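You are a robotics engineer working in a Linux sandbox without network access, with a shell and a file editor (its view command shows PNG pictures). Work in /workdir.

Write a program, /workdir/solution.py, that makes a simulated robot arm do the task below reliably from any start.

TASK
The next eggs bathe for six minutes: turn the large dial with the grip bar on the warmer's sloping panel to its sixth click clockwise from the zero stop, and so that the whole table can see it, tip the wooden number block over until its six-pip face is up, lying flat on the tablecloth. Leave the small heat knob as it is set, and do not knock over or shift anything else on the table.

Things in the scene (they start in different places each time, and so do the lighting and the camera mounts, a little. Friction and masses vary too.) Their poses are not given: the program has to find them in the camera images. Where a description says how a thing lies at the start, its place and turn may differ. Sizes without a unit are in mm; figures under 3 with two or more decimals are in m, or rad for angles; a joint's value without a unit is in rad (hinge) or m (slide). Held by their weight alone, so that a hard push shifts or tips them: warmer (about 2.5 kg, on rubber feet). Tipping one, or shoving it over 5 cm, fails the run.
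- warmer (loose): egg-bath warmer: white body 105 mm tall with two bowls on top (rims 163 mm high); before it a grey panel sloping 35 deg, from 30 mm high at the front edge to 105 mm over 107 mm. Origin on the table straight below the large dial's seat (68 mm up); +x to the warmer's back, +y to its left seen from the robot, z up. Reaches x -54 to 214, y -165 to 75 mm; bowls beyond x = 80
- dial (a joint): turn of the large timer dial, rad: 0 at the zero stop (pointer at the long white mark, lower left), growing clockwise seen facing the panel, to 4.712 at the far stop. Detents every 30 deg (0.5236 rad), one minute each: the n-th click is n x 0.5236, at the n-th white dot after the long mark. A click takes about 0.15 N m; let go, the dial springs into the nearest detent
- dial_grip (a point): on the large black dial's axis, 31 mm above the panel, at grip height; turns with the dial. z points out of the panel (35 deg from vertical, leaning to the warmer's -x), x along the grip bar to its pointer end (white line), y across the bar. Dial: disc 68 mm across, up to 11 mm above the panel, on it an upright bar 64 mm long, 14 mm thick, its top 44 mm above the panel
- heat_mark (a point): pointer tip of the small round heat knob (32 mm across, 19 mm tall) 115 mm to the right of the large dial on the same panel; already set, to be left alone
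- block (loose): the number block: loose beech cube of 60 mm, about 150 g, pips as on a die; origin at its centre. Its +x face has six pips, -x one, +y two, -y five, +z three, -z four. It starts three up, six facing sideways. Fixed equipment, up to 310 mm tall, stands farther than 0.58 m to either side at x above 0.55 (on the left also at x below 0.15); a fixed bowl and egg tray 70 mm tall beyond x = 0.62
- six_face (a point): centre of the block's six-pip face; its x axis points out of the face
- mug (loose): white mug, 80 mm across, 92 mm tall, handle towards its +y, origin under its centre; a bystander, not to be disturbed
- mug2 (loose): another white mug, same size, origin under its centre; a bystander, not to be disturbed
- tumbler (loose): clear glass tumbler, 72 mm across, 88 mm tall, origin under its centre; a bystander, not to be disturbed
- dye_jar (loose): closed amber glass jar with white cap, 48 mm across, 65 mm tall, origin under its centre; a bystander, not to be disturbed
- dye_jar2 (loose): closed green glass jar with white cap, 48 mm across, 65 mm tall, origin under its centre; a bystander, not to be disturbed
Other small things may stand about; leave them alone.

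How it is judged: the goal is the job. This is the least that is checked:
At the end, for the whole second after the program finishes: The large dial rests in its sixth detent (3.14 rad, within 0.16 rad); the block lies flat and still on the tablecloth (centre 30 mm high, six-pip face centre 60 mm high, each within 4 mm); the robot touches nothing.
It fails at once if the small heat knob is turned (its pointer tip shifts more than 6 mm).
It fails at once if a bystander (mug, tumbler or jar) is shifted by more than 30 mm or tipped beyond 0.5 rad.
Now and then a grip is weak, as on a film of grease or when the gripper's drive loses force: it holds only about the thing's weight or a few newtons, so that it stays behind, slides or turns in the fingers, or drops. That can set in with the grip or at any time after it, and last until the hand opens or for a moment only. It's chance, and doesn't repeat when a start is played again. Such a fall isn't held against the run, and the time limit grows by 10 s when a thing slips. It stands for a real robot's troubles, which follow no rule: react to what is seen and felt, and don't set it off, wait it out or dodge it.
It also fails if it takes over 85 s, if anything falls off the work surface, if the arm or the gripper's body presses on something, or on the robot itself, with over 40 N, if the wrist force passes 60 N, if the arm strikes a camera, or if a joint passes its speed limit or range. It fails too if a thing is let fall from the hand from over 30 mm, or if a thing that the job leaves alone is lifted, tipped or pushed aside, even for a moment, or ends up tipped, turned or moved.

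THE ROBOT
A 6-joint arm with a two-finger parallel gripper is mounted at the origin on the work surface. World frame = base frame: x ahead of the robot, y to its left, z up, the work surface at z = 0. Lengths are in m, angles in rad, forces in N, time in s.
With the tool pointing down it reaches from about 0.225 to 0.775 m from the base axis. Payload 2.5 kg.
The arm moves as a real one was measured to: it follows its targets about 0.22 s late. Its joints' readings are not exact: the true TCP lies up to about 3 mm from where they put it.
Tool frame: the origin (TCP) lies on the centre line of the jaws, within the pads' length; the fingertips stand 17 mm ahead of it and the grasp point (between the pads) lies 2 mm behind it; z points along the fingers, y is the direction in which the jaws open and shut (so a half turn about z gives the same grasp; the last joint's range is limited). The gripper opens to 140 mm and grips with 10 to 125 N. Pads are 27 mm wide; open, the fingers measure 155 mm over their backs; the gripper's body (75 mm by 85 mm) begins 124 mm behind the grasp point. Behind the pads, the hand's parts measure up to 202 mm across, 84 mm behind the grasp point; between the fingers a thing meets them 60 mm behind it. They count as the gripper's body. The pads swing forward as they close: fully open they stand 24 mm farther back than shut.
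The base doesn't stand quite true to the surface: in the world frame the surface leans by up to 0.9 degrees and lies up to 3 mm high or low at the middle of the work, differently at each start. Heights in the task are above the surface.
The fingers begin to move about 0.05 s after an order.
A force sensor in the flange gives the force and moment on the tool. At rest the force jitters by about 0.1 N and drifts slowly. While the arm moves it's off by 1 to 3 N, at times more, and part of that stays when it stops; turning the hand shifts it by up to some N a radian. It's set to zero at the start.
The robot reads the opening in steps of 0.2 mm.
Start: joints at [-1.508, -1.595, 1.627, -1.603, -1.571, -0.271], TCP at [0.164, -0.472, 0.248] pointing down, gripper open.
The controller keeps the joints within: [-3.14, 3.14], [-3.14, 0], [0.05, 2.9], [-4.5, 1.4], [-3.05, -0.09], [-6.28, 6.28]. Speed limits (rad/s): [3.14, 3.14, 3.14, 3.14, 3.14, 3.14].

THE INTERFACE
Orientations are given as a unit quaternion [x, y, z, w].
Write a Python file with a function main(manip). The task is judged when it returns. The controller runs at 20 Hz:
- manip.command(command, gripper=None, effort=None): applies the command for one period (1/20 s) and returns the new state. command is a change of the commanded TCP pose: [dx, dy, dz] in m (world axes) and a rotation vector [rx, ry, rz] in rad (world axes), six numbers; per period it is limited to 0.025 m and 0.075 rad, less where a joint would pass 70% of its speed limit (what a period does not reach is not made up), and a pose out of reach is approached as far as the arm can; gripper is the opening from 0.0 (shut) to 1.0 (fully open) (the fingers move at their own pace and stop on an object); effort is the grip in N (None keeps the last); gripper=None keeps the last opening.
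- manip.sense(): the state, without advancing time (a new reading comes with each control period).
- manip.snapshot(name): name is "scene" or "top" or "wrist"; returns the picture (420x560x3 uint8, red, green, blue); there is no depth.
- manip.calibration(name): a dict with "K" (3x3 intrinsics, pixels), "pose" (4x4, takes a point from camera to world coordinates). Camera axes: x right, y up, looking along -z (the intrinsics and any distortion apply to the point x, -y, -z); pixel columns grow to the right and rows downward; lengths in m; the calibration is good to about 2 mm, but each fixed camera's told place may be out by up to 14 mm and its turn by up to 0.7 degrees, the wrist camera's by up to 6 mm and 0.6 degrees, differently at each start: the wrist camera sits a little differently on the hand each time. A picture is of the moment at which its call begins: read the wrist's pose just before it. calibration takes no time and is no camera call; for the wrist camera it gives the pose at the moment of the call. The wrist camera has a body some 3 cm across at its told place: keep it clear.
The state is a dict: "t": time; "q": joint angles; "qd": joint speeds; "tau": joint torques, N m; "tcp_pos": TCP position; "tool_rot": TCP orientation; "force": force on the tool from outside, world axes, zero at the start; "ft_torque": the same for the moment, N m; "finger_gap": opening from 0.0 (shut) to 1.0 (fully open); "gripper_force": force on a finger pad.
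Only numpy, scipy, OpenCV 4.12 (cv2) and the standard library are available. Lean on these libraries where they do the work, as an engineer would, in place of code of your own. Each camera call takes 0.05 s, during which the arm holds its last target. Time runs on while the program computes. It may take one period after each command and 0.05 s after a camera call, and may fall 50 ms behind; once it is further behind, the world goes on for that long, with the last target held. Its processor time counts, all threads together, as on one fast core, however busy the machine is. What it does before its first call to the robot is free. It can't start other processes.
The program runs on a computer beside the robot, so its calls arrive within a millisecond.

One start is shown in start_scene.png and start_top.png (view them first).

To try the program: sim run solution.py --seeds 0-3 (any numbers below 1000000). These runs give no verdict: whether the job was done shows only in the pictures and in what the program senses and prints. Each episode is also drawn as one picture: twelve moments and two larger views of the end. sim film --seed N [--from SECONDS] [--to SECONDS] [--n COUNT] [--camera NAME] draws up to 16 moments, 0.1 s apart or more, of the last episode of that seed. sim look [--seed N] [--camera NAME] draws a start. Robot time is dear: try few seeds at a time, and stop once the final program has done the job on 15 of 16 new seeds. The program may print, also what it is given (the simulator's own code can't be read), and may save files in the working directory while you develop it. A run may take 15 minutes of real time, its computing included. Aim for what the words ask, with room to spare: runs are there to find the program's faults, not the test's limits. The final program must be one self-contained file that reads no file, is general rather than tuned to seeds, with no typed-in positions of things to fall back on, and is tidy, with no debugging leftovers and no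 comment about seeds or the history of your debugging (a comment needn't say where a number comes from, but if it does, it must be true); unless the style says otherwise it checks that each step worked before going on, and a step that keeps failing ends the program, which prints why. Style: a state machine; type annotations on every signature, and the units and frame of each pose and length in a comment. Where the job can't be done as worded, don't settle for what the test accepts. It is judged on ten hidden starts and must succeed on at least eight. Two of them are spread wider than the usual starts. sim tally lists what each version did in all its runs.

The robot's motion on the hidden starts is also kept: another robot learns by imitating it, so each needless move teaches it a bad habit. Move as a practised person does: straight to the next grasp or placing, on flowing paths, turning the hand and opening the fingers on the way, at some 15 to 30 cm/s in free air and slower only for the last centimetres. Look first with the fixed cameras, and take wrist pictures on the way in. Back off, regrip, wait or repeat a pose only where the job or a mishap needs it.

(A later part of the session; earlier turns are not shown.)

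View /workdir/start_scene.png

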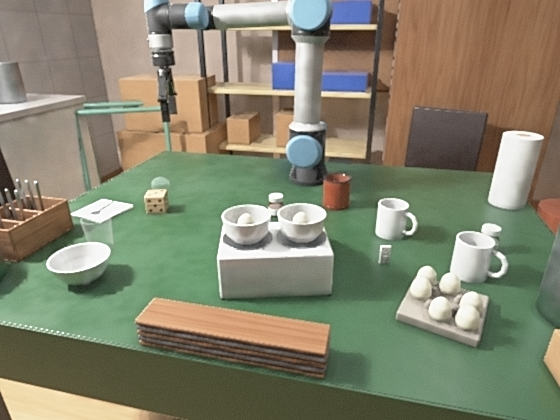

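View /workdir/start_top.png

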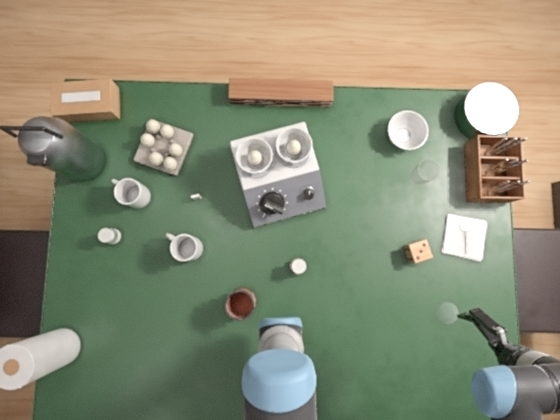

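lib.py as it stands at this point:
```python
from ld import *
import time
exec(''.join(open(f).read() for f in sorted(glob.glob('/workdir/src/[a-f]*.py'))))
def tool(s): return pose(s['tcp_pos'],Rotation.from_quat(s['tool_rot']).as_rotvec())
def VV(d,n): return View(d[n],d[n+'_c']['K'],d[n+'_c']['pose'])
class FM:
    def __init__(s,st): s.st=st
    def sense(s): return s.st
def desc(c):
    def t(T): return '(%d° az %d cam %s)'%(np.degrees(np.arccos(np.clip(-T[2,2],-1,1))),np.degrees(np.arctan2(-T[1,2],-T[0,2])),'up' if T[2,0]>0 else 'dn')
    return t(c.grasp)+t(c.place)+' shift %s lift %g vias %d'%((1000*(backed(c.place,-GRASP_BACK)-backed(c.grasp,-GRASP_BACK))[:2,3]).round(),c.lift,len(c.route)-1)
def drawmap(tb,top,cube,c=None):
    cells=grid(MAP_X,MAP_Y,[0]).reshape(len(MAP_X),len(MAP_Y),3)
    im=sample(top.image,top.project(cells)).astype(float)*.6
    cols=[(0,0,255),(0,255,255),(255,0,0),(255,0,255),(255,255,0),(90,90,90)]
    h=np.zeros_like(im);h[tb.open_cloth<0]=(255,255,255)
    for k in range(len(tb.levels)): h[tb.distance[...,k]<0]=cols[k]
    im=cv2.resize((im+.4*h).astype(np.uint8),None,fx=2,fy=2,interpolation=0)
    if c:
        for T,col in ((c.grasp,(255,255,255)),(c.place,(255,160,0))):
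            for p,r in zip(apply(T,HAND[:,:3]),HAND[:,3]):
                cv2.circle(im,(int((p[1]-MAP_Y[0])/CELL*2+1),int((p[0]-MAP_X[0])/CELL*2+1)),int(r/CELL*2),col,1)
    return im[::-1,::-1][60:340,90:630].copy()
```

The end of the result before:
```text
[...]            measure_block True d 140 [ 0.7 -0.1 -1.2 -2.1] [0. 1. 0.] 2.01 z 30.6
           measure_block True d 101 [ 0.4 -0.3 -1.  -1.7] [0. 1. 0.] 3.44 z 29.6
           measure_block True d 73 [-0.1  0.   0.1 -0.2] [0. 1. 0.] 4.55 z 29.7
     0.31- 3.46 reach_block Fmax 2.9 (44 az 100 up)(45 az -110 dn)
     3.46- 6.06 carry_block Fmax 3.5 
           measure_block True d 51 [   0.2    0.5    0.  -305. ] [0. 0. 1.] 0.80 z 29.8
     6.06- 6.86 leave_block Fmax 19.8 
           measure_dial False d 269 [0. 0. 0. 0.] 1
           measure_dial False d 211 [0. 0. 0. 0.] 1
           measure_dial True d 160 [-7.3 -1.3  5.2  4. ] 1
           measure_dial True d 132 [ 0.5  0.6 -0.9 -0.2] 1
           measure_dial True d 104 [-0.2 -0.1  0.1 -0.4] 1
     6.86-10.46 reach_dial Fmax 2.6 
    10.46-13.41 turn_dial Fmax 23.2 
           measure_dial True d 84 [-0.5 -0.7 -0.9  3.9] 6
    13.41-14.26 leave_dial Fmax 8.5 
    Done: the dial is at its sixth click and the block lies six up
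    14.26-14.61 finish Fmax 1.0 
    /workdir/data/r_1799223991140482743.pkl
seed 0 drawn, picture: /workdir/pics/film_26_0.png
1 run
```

View /workdir/pics/film_26_0.png

```bash
cd /workdir; cat > tr.py <<'E'
from lib import *
import sys
f=sorted(glob.glob('data/r_*'))[-1] if sys.argv[1]=='l' else glob.glob('data/r_*%s*'%sys.argv[1])[0]
r=pickle.load(open(f,'rb'));a,b=float(sys.argv[2]),float(sys.argv[3]);k=int(sys.argv[4]) if len(sys.argv)>4 else 1
np.set_printoptions(precision=1)
for st,s,F,lead,sent in [l for l in r['log'] if a<=l[1]['t']<=b][::k]:
    T=tool(s);print('%.2f'%s['t'],st[:8],1000*T[:3,3],'sent',1000*difference(T,sent)[:3],'F',F,'Ft',T[:3,:3].T@F,'Mz %.2f gap %.1f gf %.0f q6 %.2f'%(T[:3,2]@s['ft_torque'],140*s['finger_gap'],s['gripper_force'],s['q'][5]))
mont([p['image'] for p in r['pics'] if a<=p['s']['t']<=b] or [np.zeros((9,9,3))],4)
E
python3 tr.py l 3.3 4.0; python3 tr.py l 5.4 6.5; python3 tr.py l 10.3 13.7 2;python3 tr.py l 0.2 15 1000
```

View /workdir/m.png

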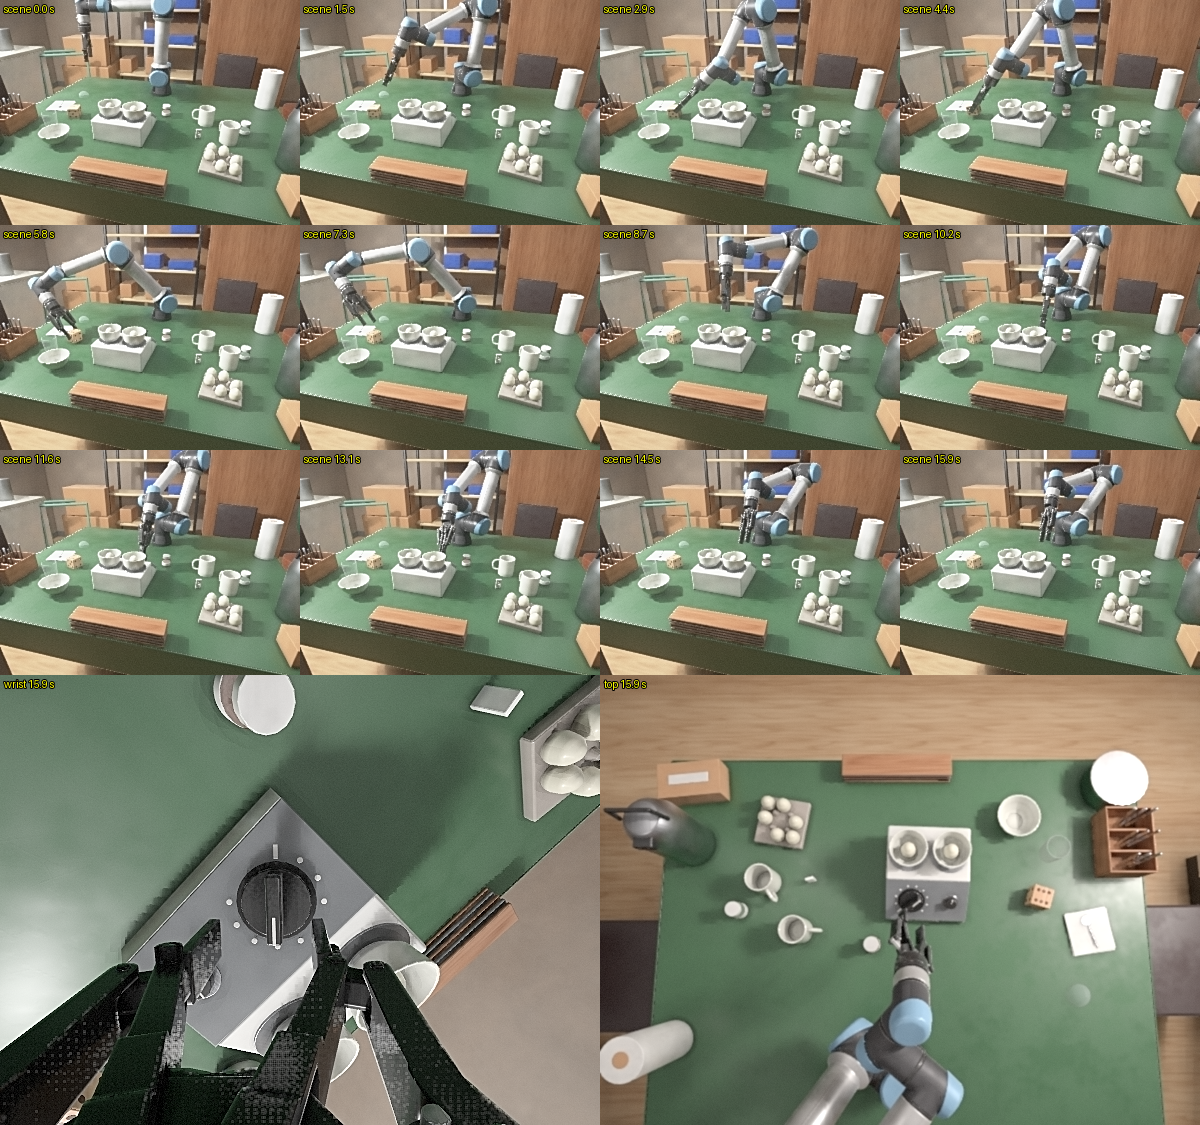

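```text
3.31 reach_bl [ 494.2 -402.5   37.9] sent [ 0.9 -3.8 -3.9] F [0.2 0.  0.4] Ft [ 0.3 -0.2 -0.3] Mz -0.01 gap 80.0 gf 0 q6 0.52
3.36 reach_bl [ 494.5 -403.7   36.7] sent [ 0.6 -2.6 -2.7] F [ 0.  -0.6 -0.3] Ft [0.2 0.1 0.6] Mz -0.01 gap 80.0 gf 0 q6 0.52
3.41 reach_bl [ 494.7 -404.5   35.7] sent [ 0.4 -1.7 -1.8] F [-0.6 -0.7 -0.1] Ft [0.4 0.7 0.4] Mz -0.01 gap 80.0 gf 0 q6 0.51
3.46 reach_bl [ 494.8 -405.1   35.1] sent [ 0.3 -1.2 -1.1] F [-0.9 -0.4  0.1] Ft [0.2 0.9 0.1] Mz -0.01 gap 80.0 gf 0 q6 0.51
3.51 carry_bl [ 494.9 -405.5   34.7] sent [ 0.2 -0.8 -0.7] F [-0.6  0.1  0.5] Ft [ 0.2  0.6 -0.6] Mz -0.02 gap 80.0 gf 0 q6 0.51
3.56 carry_bl [ 495.  -405.8   34.4] sent [ 0.1 -0.5 -0.5] F [-0.5  0.3  0.1] Ft [-0.2  0.4 -0.3] Mz -0.02 gap 70.1 gf 0 q6 0.51
3.61 carry_bl [ 495.  -406.    34.3] sent [ 0.1 -0.3 -0.4] F [-0.6 -0.   0.2] Ft [ 0.1  0.6 -0.2] Mz -0.01 gap 59.5 gf 22 q6 0.51
3.66 carry_bl [ 495.1 -406.2   34.4] sent [ 0.  -0.1 -0.4] F [ 0.2 -1.3  2.7] Ft [ 2.8  0.1 -0.9] Mz -0.08 gap 59.5 gf 22 q6 0.51
3.71 carry_bl [ 495.1 -406.3   34.4] sent [-0.  -0.  -0.4] F [-0.8  0.4  2.1] Ft [ 1.1  0.7 -1.9] Mz -0.09 gap 59.5 gf 22 q6 0.51
3.76 carry_bl [ 495.1 -406.3   34.4] sent [-0.   0.   0.3] F [-1.   0.6  2.3] Ft [ 1.1  0.8 -2.2] Mz -0.08 gap 59.5 gf 22 q6 0.51
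3.81 carry_bl [ 495.1 -406.3   34.4] sent [ 0.  -0.   1.7] F [-1.   0.6  2. ] Ft [ 0.8  0.8 -1.9] Mz -0.03 gap 59.5 gf 22 q6 0.51
3.86 carry_bl [ 495.1 -406.2   34.7] sent [ 0.1 -0.1  3.6] F [-0.6 -0.4 -1. ] Ft [-0.5  0.6  0.9] Mz -0.02 gap 59.5 gf 22 q6 0.51
3.91 carry_bl [ 495.  -406.1   35.5] sent [ 0.1 -0.1  5.6] F [-0.6 -0.3 -1.6] Ft [-1.   0.6  1.2] Mz -0.02 gap 59.5 gf 22 q6 0.51
3.96 carry_bl [ 495.  -406.1   37. ] sent [ 0.1 -0.1  7.7] F [-0.1  0.1 -2.1] Ft [-1.5  0.   1.4] Mz -0.02 gap 59.5 gf 22 q6 0.51
5.41 carry_bl [ 494.5 -413.1   55.3] sent [ 0.4 -1.3 -1.3] F [-0.2 -2.1 -0.8] Ft [ 2.1 -0.3 -0.5] Mz -0.03 gap 59.5 gf 22 q6 0.58
5.46 carry_bl [ 494.4 -413.4   54.5] sent [ 0.4 -1.  -3.1] F [-0.5 -1.9 -2. ] Ft [2.8 0.1 0.3] Mz -0.03 gap 59.5 gf 22 q6 0.58
5.51 carry_bl [ 494.4 -413.7   53.4] sent [ 0.4 -0.7 -4.9] F [-0.8 -2.7 -1.5] Ft [ 3.1  0.1 -0.6] Mz -0.03 gap 59.5 gf 22 q6 0.57
5.56 carry_bl [ 494.5 -414.    51.7] sent [ 0.4 -0.4 -6.4] F [-0.5 -3.  -1.6] Ft [ 3.3 -0.3 -0.8] Mz -0.04 gap 59.5 gf 22 q6 0.56
5.61 carry_bl [ 494.5 -414.2   49.7] sent [ 0.4 -0.2 -7.1] F [-0.4 -2.4 -1.2] Ft [ 2.6 -0.3 -0.8] Mz -0.04 gap 59.5 gf 22 q6 0.56
5.66 carry_bl [ 494.5 -414.4   47.5] sent [ 0.3 -0.1 -7.2] F [-0.5 -2.  -1.4] Ft [ 2.4 -0.  -0.4] Mz -0.03 gap 59.5 gf 22 q6 0.55
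5.71 carry_bl [ 494.6 -414.4   45.4] sent [ 0.2 -0.  -7. ] F [ 0.  -2.4 -1.6] Ft [ 2.7 -0.7 -0.5] Mz -0.04 gap 59.5 gf 22 q6 0.55
5.76 carry_bl [ 494.6 -414.4   43.3] sent [ 0.2 -0.  -6.4] F [ 0.3 -3.  -1.4] Ft [ 2.9 -1.1 -0.9] Mz -0.04 gap 59.5 gf 22 q6 0.55
5.81 carry_bl [ 494.7 -414.4   41.3] sent [ 0.2 -0.  -5.5] F [-0.3 -2.2 -1.7] Ft [ 2.7 -0.4 -0.3] Mz -0.03 gap 59.5 gf 22 q6 0.55
5.86 carry_bl [ 494.7 -414.5   39.5] sent [ 0.1 -0.  -4.5] F [-0.2 -1.5 -1.8] Ft [ 2.4 -0.2  0.3] Mz -0.05 gap 59.5 gf 22 q6 0.55
5.91 carry_bl [ 494.7 -414.4   38.1] sent [ 0.1 -0.  -3.8] F [ 0.  -1.9 -1.6] Ft [ 2.4 -0.6 -0.1] Mz -0.04 gap 59.5 gf 22 q6 0.55
5.96 carry_bl [ 494.7 -414.4   36.8] sent [ 0.1 -0.  -3.3] F [-0.1 -2.3 -1.5] Ft [ 2.6 -0.5 -0.5] Mz -0.04 gap 59.5 gf 22 q6 0.55
6.01 carry_bl [ 494.8 -414.4   35.8] sent [ 0.1 -0.  -2.9] F [-0.1 -2.3 -1.6] Ft [ 2.7 -0.6 -0.4] Mz -0.04 gap 59.5 gf 22 q6 0.55
6.06 carry_bl [ 494.8 -414.4   35. ] sent [ 0.  -0.1 -2.9] F [-0.3 -1.6 -1.5] Ft [ 2.2 -0.2 -0.1] Mz 0.12 gap 59.5 gf 22 q6 0.55
6.11 leave_bl [ 494.9 -414.4   34.9] sent [-0.1 -0.  -3.5] F [-2.2 -1.4 10.1] Ft [-5.7  1.6 -8.5] Mz 0.18 gap 59.5 gf 23 q6 0.55
6.16 leave_bl [ 494.9 -414.6   34. ] sent [-0.1  0.2  1. ] F [-3.7 -1.9 19.4] Ft [-11.6   3.  -15.8] Mz -0.04 gap 69.4 gf 0 q6 0.55
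6.21 leave_bl [ 494.8 -414.4   33.7] sent [0.  0.  1.3] F [-0.6 -1.7 -0.7] Ft [ 1.8  0.1 -0.8] Mz -0.03 gap 79.2 gf 0 q6 0.55
6.26 leave_bl [ 494.8 -414.4   33.9] sent [0.  0.  1.1] F [-0.1 -2.1 -0.4] Ft [ 1.8 -0.5 -1.1] Mz -0.04 gap 80.0 gf 0 q6 0.55
6.31 leave_bl [ 494.8 -414.5   34.3] sent [-0.2 -0.8  1.6] F [-0.2 -2.1 -0.3] Ft [ 1.7 -0.4 -1.2] Mz -0.04 gap 80.0 gf 0 q6 0.55
6.36 leave_bl [ 494.7 -414.7   34.8] sent [-0.7 -2.3  2.9] F [-0.3 -1.8 -0.5] Ft [ 1.7 -0.2 -0.9] Mz -0.03 gap 80.0 gf 0 q6 0.55
6.41 leave_bl [ 494.5 -415.3   35.7] sent [-1.3 -4.3  4.8] F [ 0.1 -1.7 -0.6] Ft [ 1.6 -0.6 -0.7] Mz -0.04 gap 80.0 gf 0 q6 0.55
6.46 leave_bl [ 494.2 -416.5   37.1] sent [-2.  -6.6  7. ] F [ 0.  -1.7 -0.7] Ft [ 1.6 -0.5 -0.7] Mz -0.03 gap 80.0 gf 0 q6 0.55
10.31 reach_di [460.1 -20.5 108.1] sent [ 3.1 -0.  -4.5] F [-0.4  0.  -0.3] Ft [-0.1  0.5 -0. ] Mz -0.00 gap 60.0 gf 0 q6 0.88
10.41 reach_di [461.8 -20.5 105.6] sent [ 1.5 -0.  -2. ] F [ 0.1 -0.5  0.3] Ft [ 0.5 -0.2 -0.1] Mz -0.01 gap 60.0 gf 0 q6 0.88
10.51 turn_dia [462.6 -20.5 104.4] sent [ 0.6 -0.  -0.8] F [ 0.2  0.4 -0.1] Ft [-0.4 -0.2  0.2] Mz -0.02 gap 60.0 gf 0 q6 0.88
10.61 turn_dia [463.  -20.5 103.9] sent [ 0.3 -0.  -0.3] F [-0.1  0.5  0.2] Ft [-0.5 -0.1 -0.2] Mz -0.01 gap 37.7 gf 0 q6 0.88
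10.71 turn_dia [463.1 -20.6 103.6] sent [ 0.2  0.  -0.1] F [0.5 0.  0.2] Ft [ 0.1 -0.5  0.1] Mz -0.00 gap 13.0 gf 19 q6 0.88
10.81 turn_dia [463.2 -20.6 103.6] sent [ 0.1  0.  -0.1] F [-3.5 -0.   1.9] Ft [-0.3  1.8 -3.6] Mz -0.01 gap 12.1 gf 42 q6 0.88
10.91 turn_dia [463.2 -20.5 103.6] sent [ 0.1  0.  -0. ] F [-6.8  1.   5.2] Ft [-1.3  2.4 -8.2] Mz -0.02 gap 12.1 gf 42 q6 0.88
11.01 turn_dia [463.2 -20.5 103.6] sent [ 0.  0. -0.] F [-7.2  1.2  5. ] Ft [-1.6  2.7 -8.3] Mz -0.07 gap 12.1 gf 42 q6 0.89
11.11 turn_dia [463.2 -20.6 103.6] sent [-0.1  0.   0.1] F [-5.9  0.7  4.3] Ft [-0.9  2.3 -6.9] Mz -0.12 gap 12.1 gf 42 q6 0.92
11.21 turn_dia [463.1 -20.6 103.6] sent [-0.1  0.1  0.1] F [-3.8  0.6  1.2] Ft [-0.8  2.3 -3.1] Mz -0.19 gap 12.1 gf 41 q6 0.99
11.31 turn_dia [463.  -20.6 103.7] sent [-0.2  0.1  0.2] F [ 1.2 -1.2 -1.8] Ft [1.2 0.1 2.2] Mz -0.13 gap 12.1 gf 40 q6 1.08
11.41 turn_dia [463.  -20.6 103.7] sent [-0.1  0.1  0.2] F [ 5.8 -1.5 -5.1] Ft [ 1.2 -1.9  7.5] Mz -0.05 gap 12.1 gf 40 q6 1.19
11.51 turn_dia [462.9 -20.6 103.7] sent [-0.   0.   0.1] F [ 7.4 -1.9 -6. ] Ft [ 1.2 -2.9  9.2] Mz -0.04 gap 12.1 gf 40 q6 1.30
11.61 turn_dia [462.9 -20.6 103.7] sent [0. 0. 0.] F [ 6.5 -1.5 -5.3] Ft [ 0.5 -2.6  8.1] Mz -0.20 gap 12.1 gf 40 q6 1.42
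11.71 turn_dia [462.9 -20.6 103.7] sent [ 0.1  0.  -0.1] F [ 6.4 -1.7 -4.2] Ft [ 0.1 -3.2  7.2] Mz -0.27 gap 12.1 gf 40 q6 1.55
11.81 turn_dia [463.  -20.6 103.7] sent [ 0.2 -0.  -0.2] F [ 2.5 -1.2 -1.1] Ft [ 0.2 -1.8  2.4] Mz -0.16 gap 12.1 gf 41 q6 1.67
11.91 turn_dia [463.1 -20.6 103.7] sent [ 0.2 -0.  -0.2] F [-3.  -0.   2.9] Ft [ 0.6  0.5 -4. ] Mz -0.07 gap 12.1 gf 42 q6 1.80
12.01 turn_dia [463.2 -20.7 103.7] sent [ 0.1 -0.  -0.2] F [-7.   0.9  6.4] Ft [ 1.   1.9 -9.3] Mz -0.23 gap 12.1 gf 42 q6 1.92
12.11 turn_dia [463.3 -20.7 103.7] sent [ 0.   0.  -0.2] F [-11.1   2.5   9.1] Ft [  1.8   4.  -13.8] Mz -0.30 gap 12.1 gf 43 q6 2.05
12.21 turn_dia [463.2 -20.7 103.7] sent [-0.1  0.1 -0.1] F [-11.8   2.    9.5] Ft [  2.9   3.5 -14.6] Mz -0.20 gap 12.1 gf 42 q6 2.17
12.31 turn_dia [463.2 -20.8 103.7] sent [-0.3  0.2  0.1] F [-7.3  1.5  5.9] Ft [ 2.   2.2 -9. ] Mz -0.11 gap 12.1 gf 41 q6 2.30
12.41 turn_dia [463.  -20.8 103.8] sent [-0.4  0.2  0.3] F [ 1.7 -0.8 -0.6] Ft [-0.8 -1.   1.5] Mz -0.23 gap 12.1 gf 40 q6 2.42
12.51 turn_dia [462.7 -20.7 103.8] sent [-0.3  0.1  0.4] F [ 6.6 -1.8 -5.1] Ft [-2.3 -1.9  8. ] Mz -0.33 gap 12.1 gf 40 q6 2.54
12.61 turn_dia [462.5 -20.7 103.8] sent [-0.1  0.1  0.4] F [ 6.5 -0.9 -5.9] Ft [-1.9 -0.7  8.5] Mz -0.41 gap 12.1 gf 40 q6 2.67
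12.71 turn_dia [462.3 -20.7 103.9] sent [0.1 0.  0.3] F [ 7.1 -2.1 -5.8] Ft [-2.7 -1.5  8.9] Mz -0.15 gap 12.1 gf 40 q6 2.79
12.81 turn_dia [462.3 -20.7 103.9] sent [0.3 0.  0.2] F [ 6.5 -1.9 -5.8] Ft [-2.3 -1.1  8.5] Mz -0.22 gap 12.1 gf 40 q6 2.92
12.91 turn_dia [462.4 -20.7 103.8] sent [0.3 0.  0.1] F [ 3.8 -2.2 -4.4] Ft [-1.3 -1.7  5.8] Mz -0.35 gap 12.1 gf 41 q6 3.04
13.01 turn_dia [462.5 -20.7 103.8] sent [ 0.4 -0.   0.1] F [-1.3 -1.2  0.7] Ft [-0.  -1.4 -1.3] Mz -0.21 gap 12.1 gf 41 q6 3.17
13.11 turn_dia [462.6 -20.8 103.7] sent [ 0.4 -0.   0. ] F [-7.4  0.6  5.6] Ft [ 2.6 -1.3 -8.8] Mz -0.18 gap 12.1 gf 42 q6 3.28
13.21 turn_dia [462.7 -20.8 103.7] sent [ 0.2 -0.   0.1] F [-12.8   1.    9.4] Ft [  4.3  -2.8 -15. ] Mz -0.19 gap 12.1 gf 42 q6 3.37
13.31 turn_dia [462.7 -20.8 103.7] sent [0.1 0.  0.2] F [-12.5   0.8   8.1] Ft [  4.4  -3.5 -13.8] Mz -0.16 gap 12.1 gf 42 q6 3.44
13.41 turn_dia [462.6 -20.8 103.7] sent [-0.1  0.   0.3] F [-10.2   0.4   6.7] Ft [  3.3  -3.1 -11.4] Mz -0.16 gap 12.1 gf 42 q6 3.47
13.51 leave_di [462.5 -20.8 103.9] sent [-0.3  0.   0.4] F [-3.5 -0.3  1.1] Ft [ 1.3 -1.9 -2.9] Mz -0.16 gap 22.0 gf 0 q6 3.49
13.61 leave_di [462.4 -20.8 104.2] sent [-0.4  0.   0.3] F [-0.2  0.3  0.1] Ft [ 0.2  0.1 -0.2] Mz -0.17 gap 47.0 gf 0 q6 3.49
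0.36 reach_bl [ 163.8 -472.4  248.2] sent [-0. -0.  0.] F [0. 0. 0.] Ft [0. 0. 0.] Mz -0.00 gap 140.0 gf 0 q6 -0.27
[ WARN:0@0.400] global loadsave.cpp:1063 imwrite_ Unsupported depth image for selected encoder is fallbacked to CV_8U.
[ WARN:0@0.390] global loadsave.cpp:1063 imwrite_ Unsupported depth image for selected encoder is fallbacked to CV_8U.
[ WARN:0@0.340] global loadsave.cpp:1063 imwrite_ Unsupported depth image for selected encoder is fallbacked to CV_8U.
```

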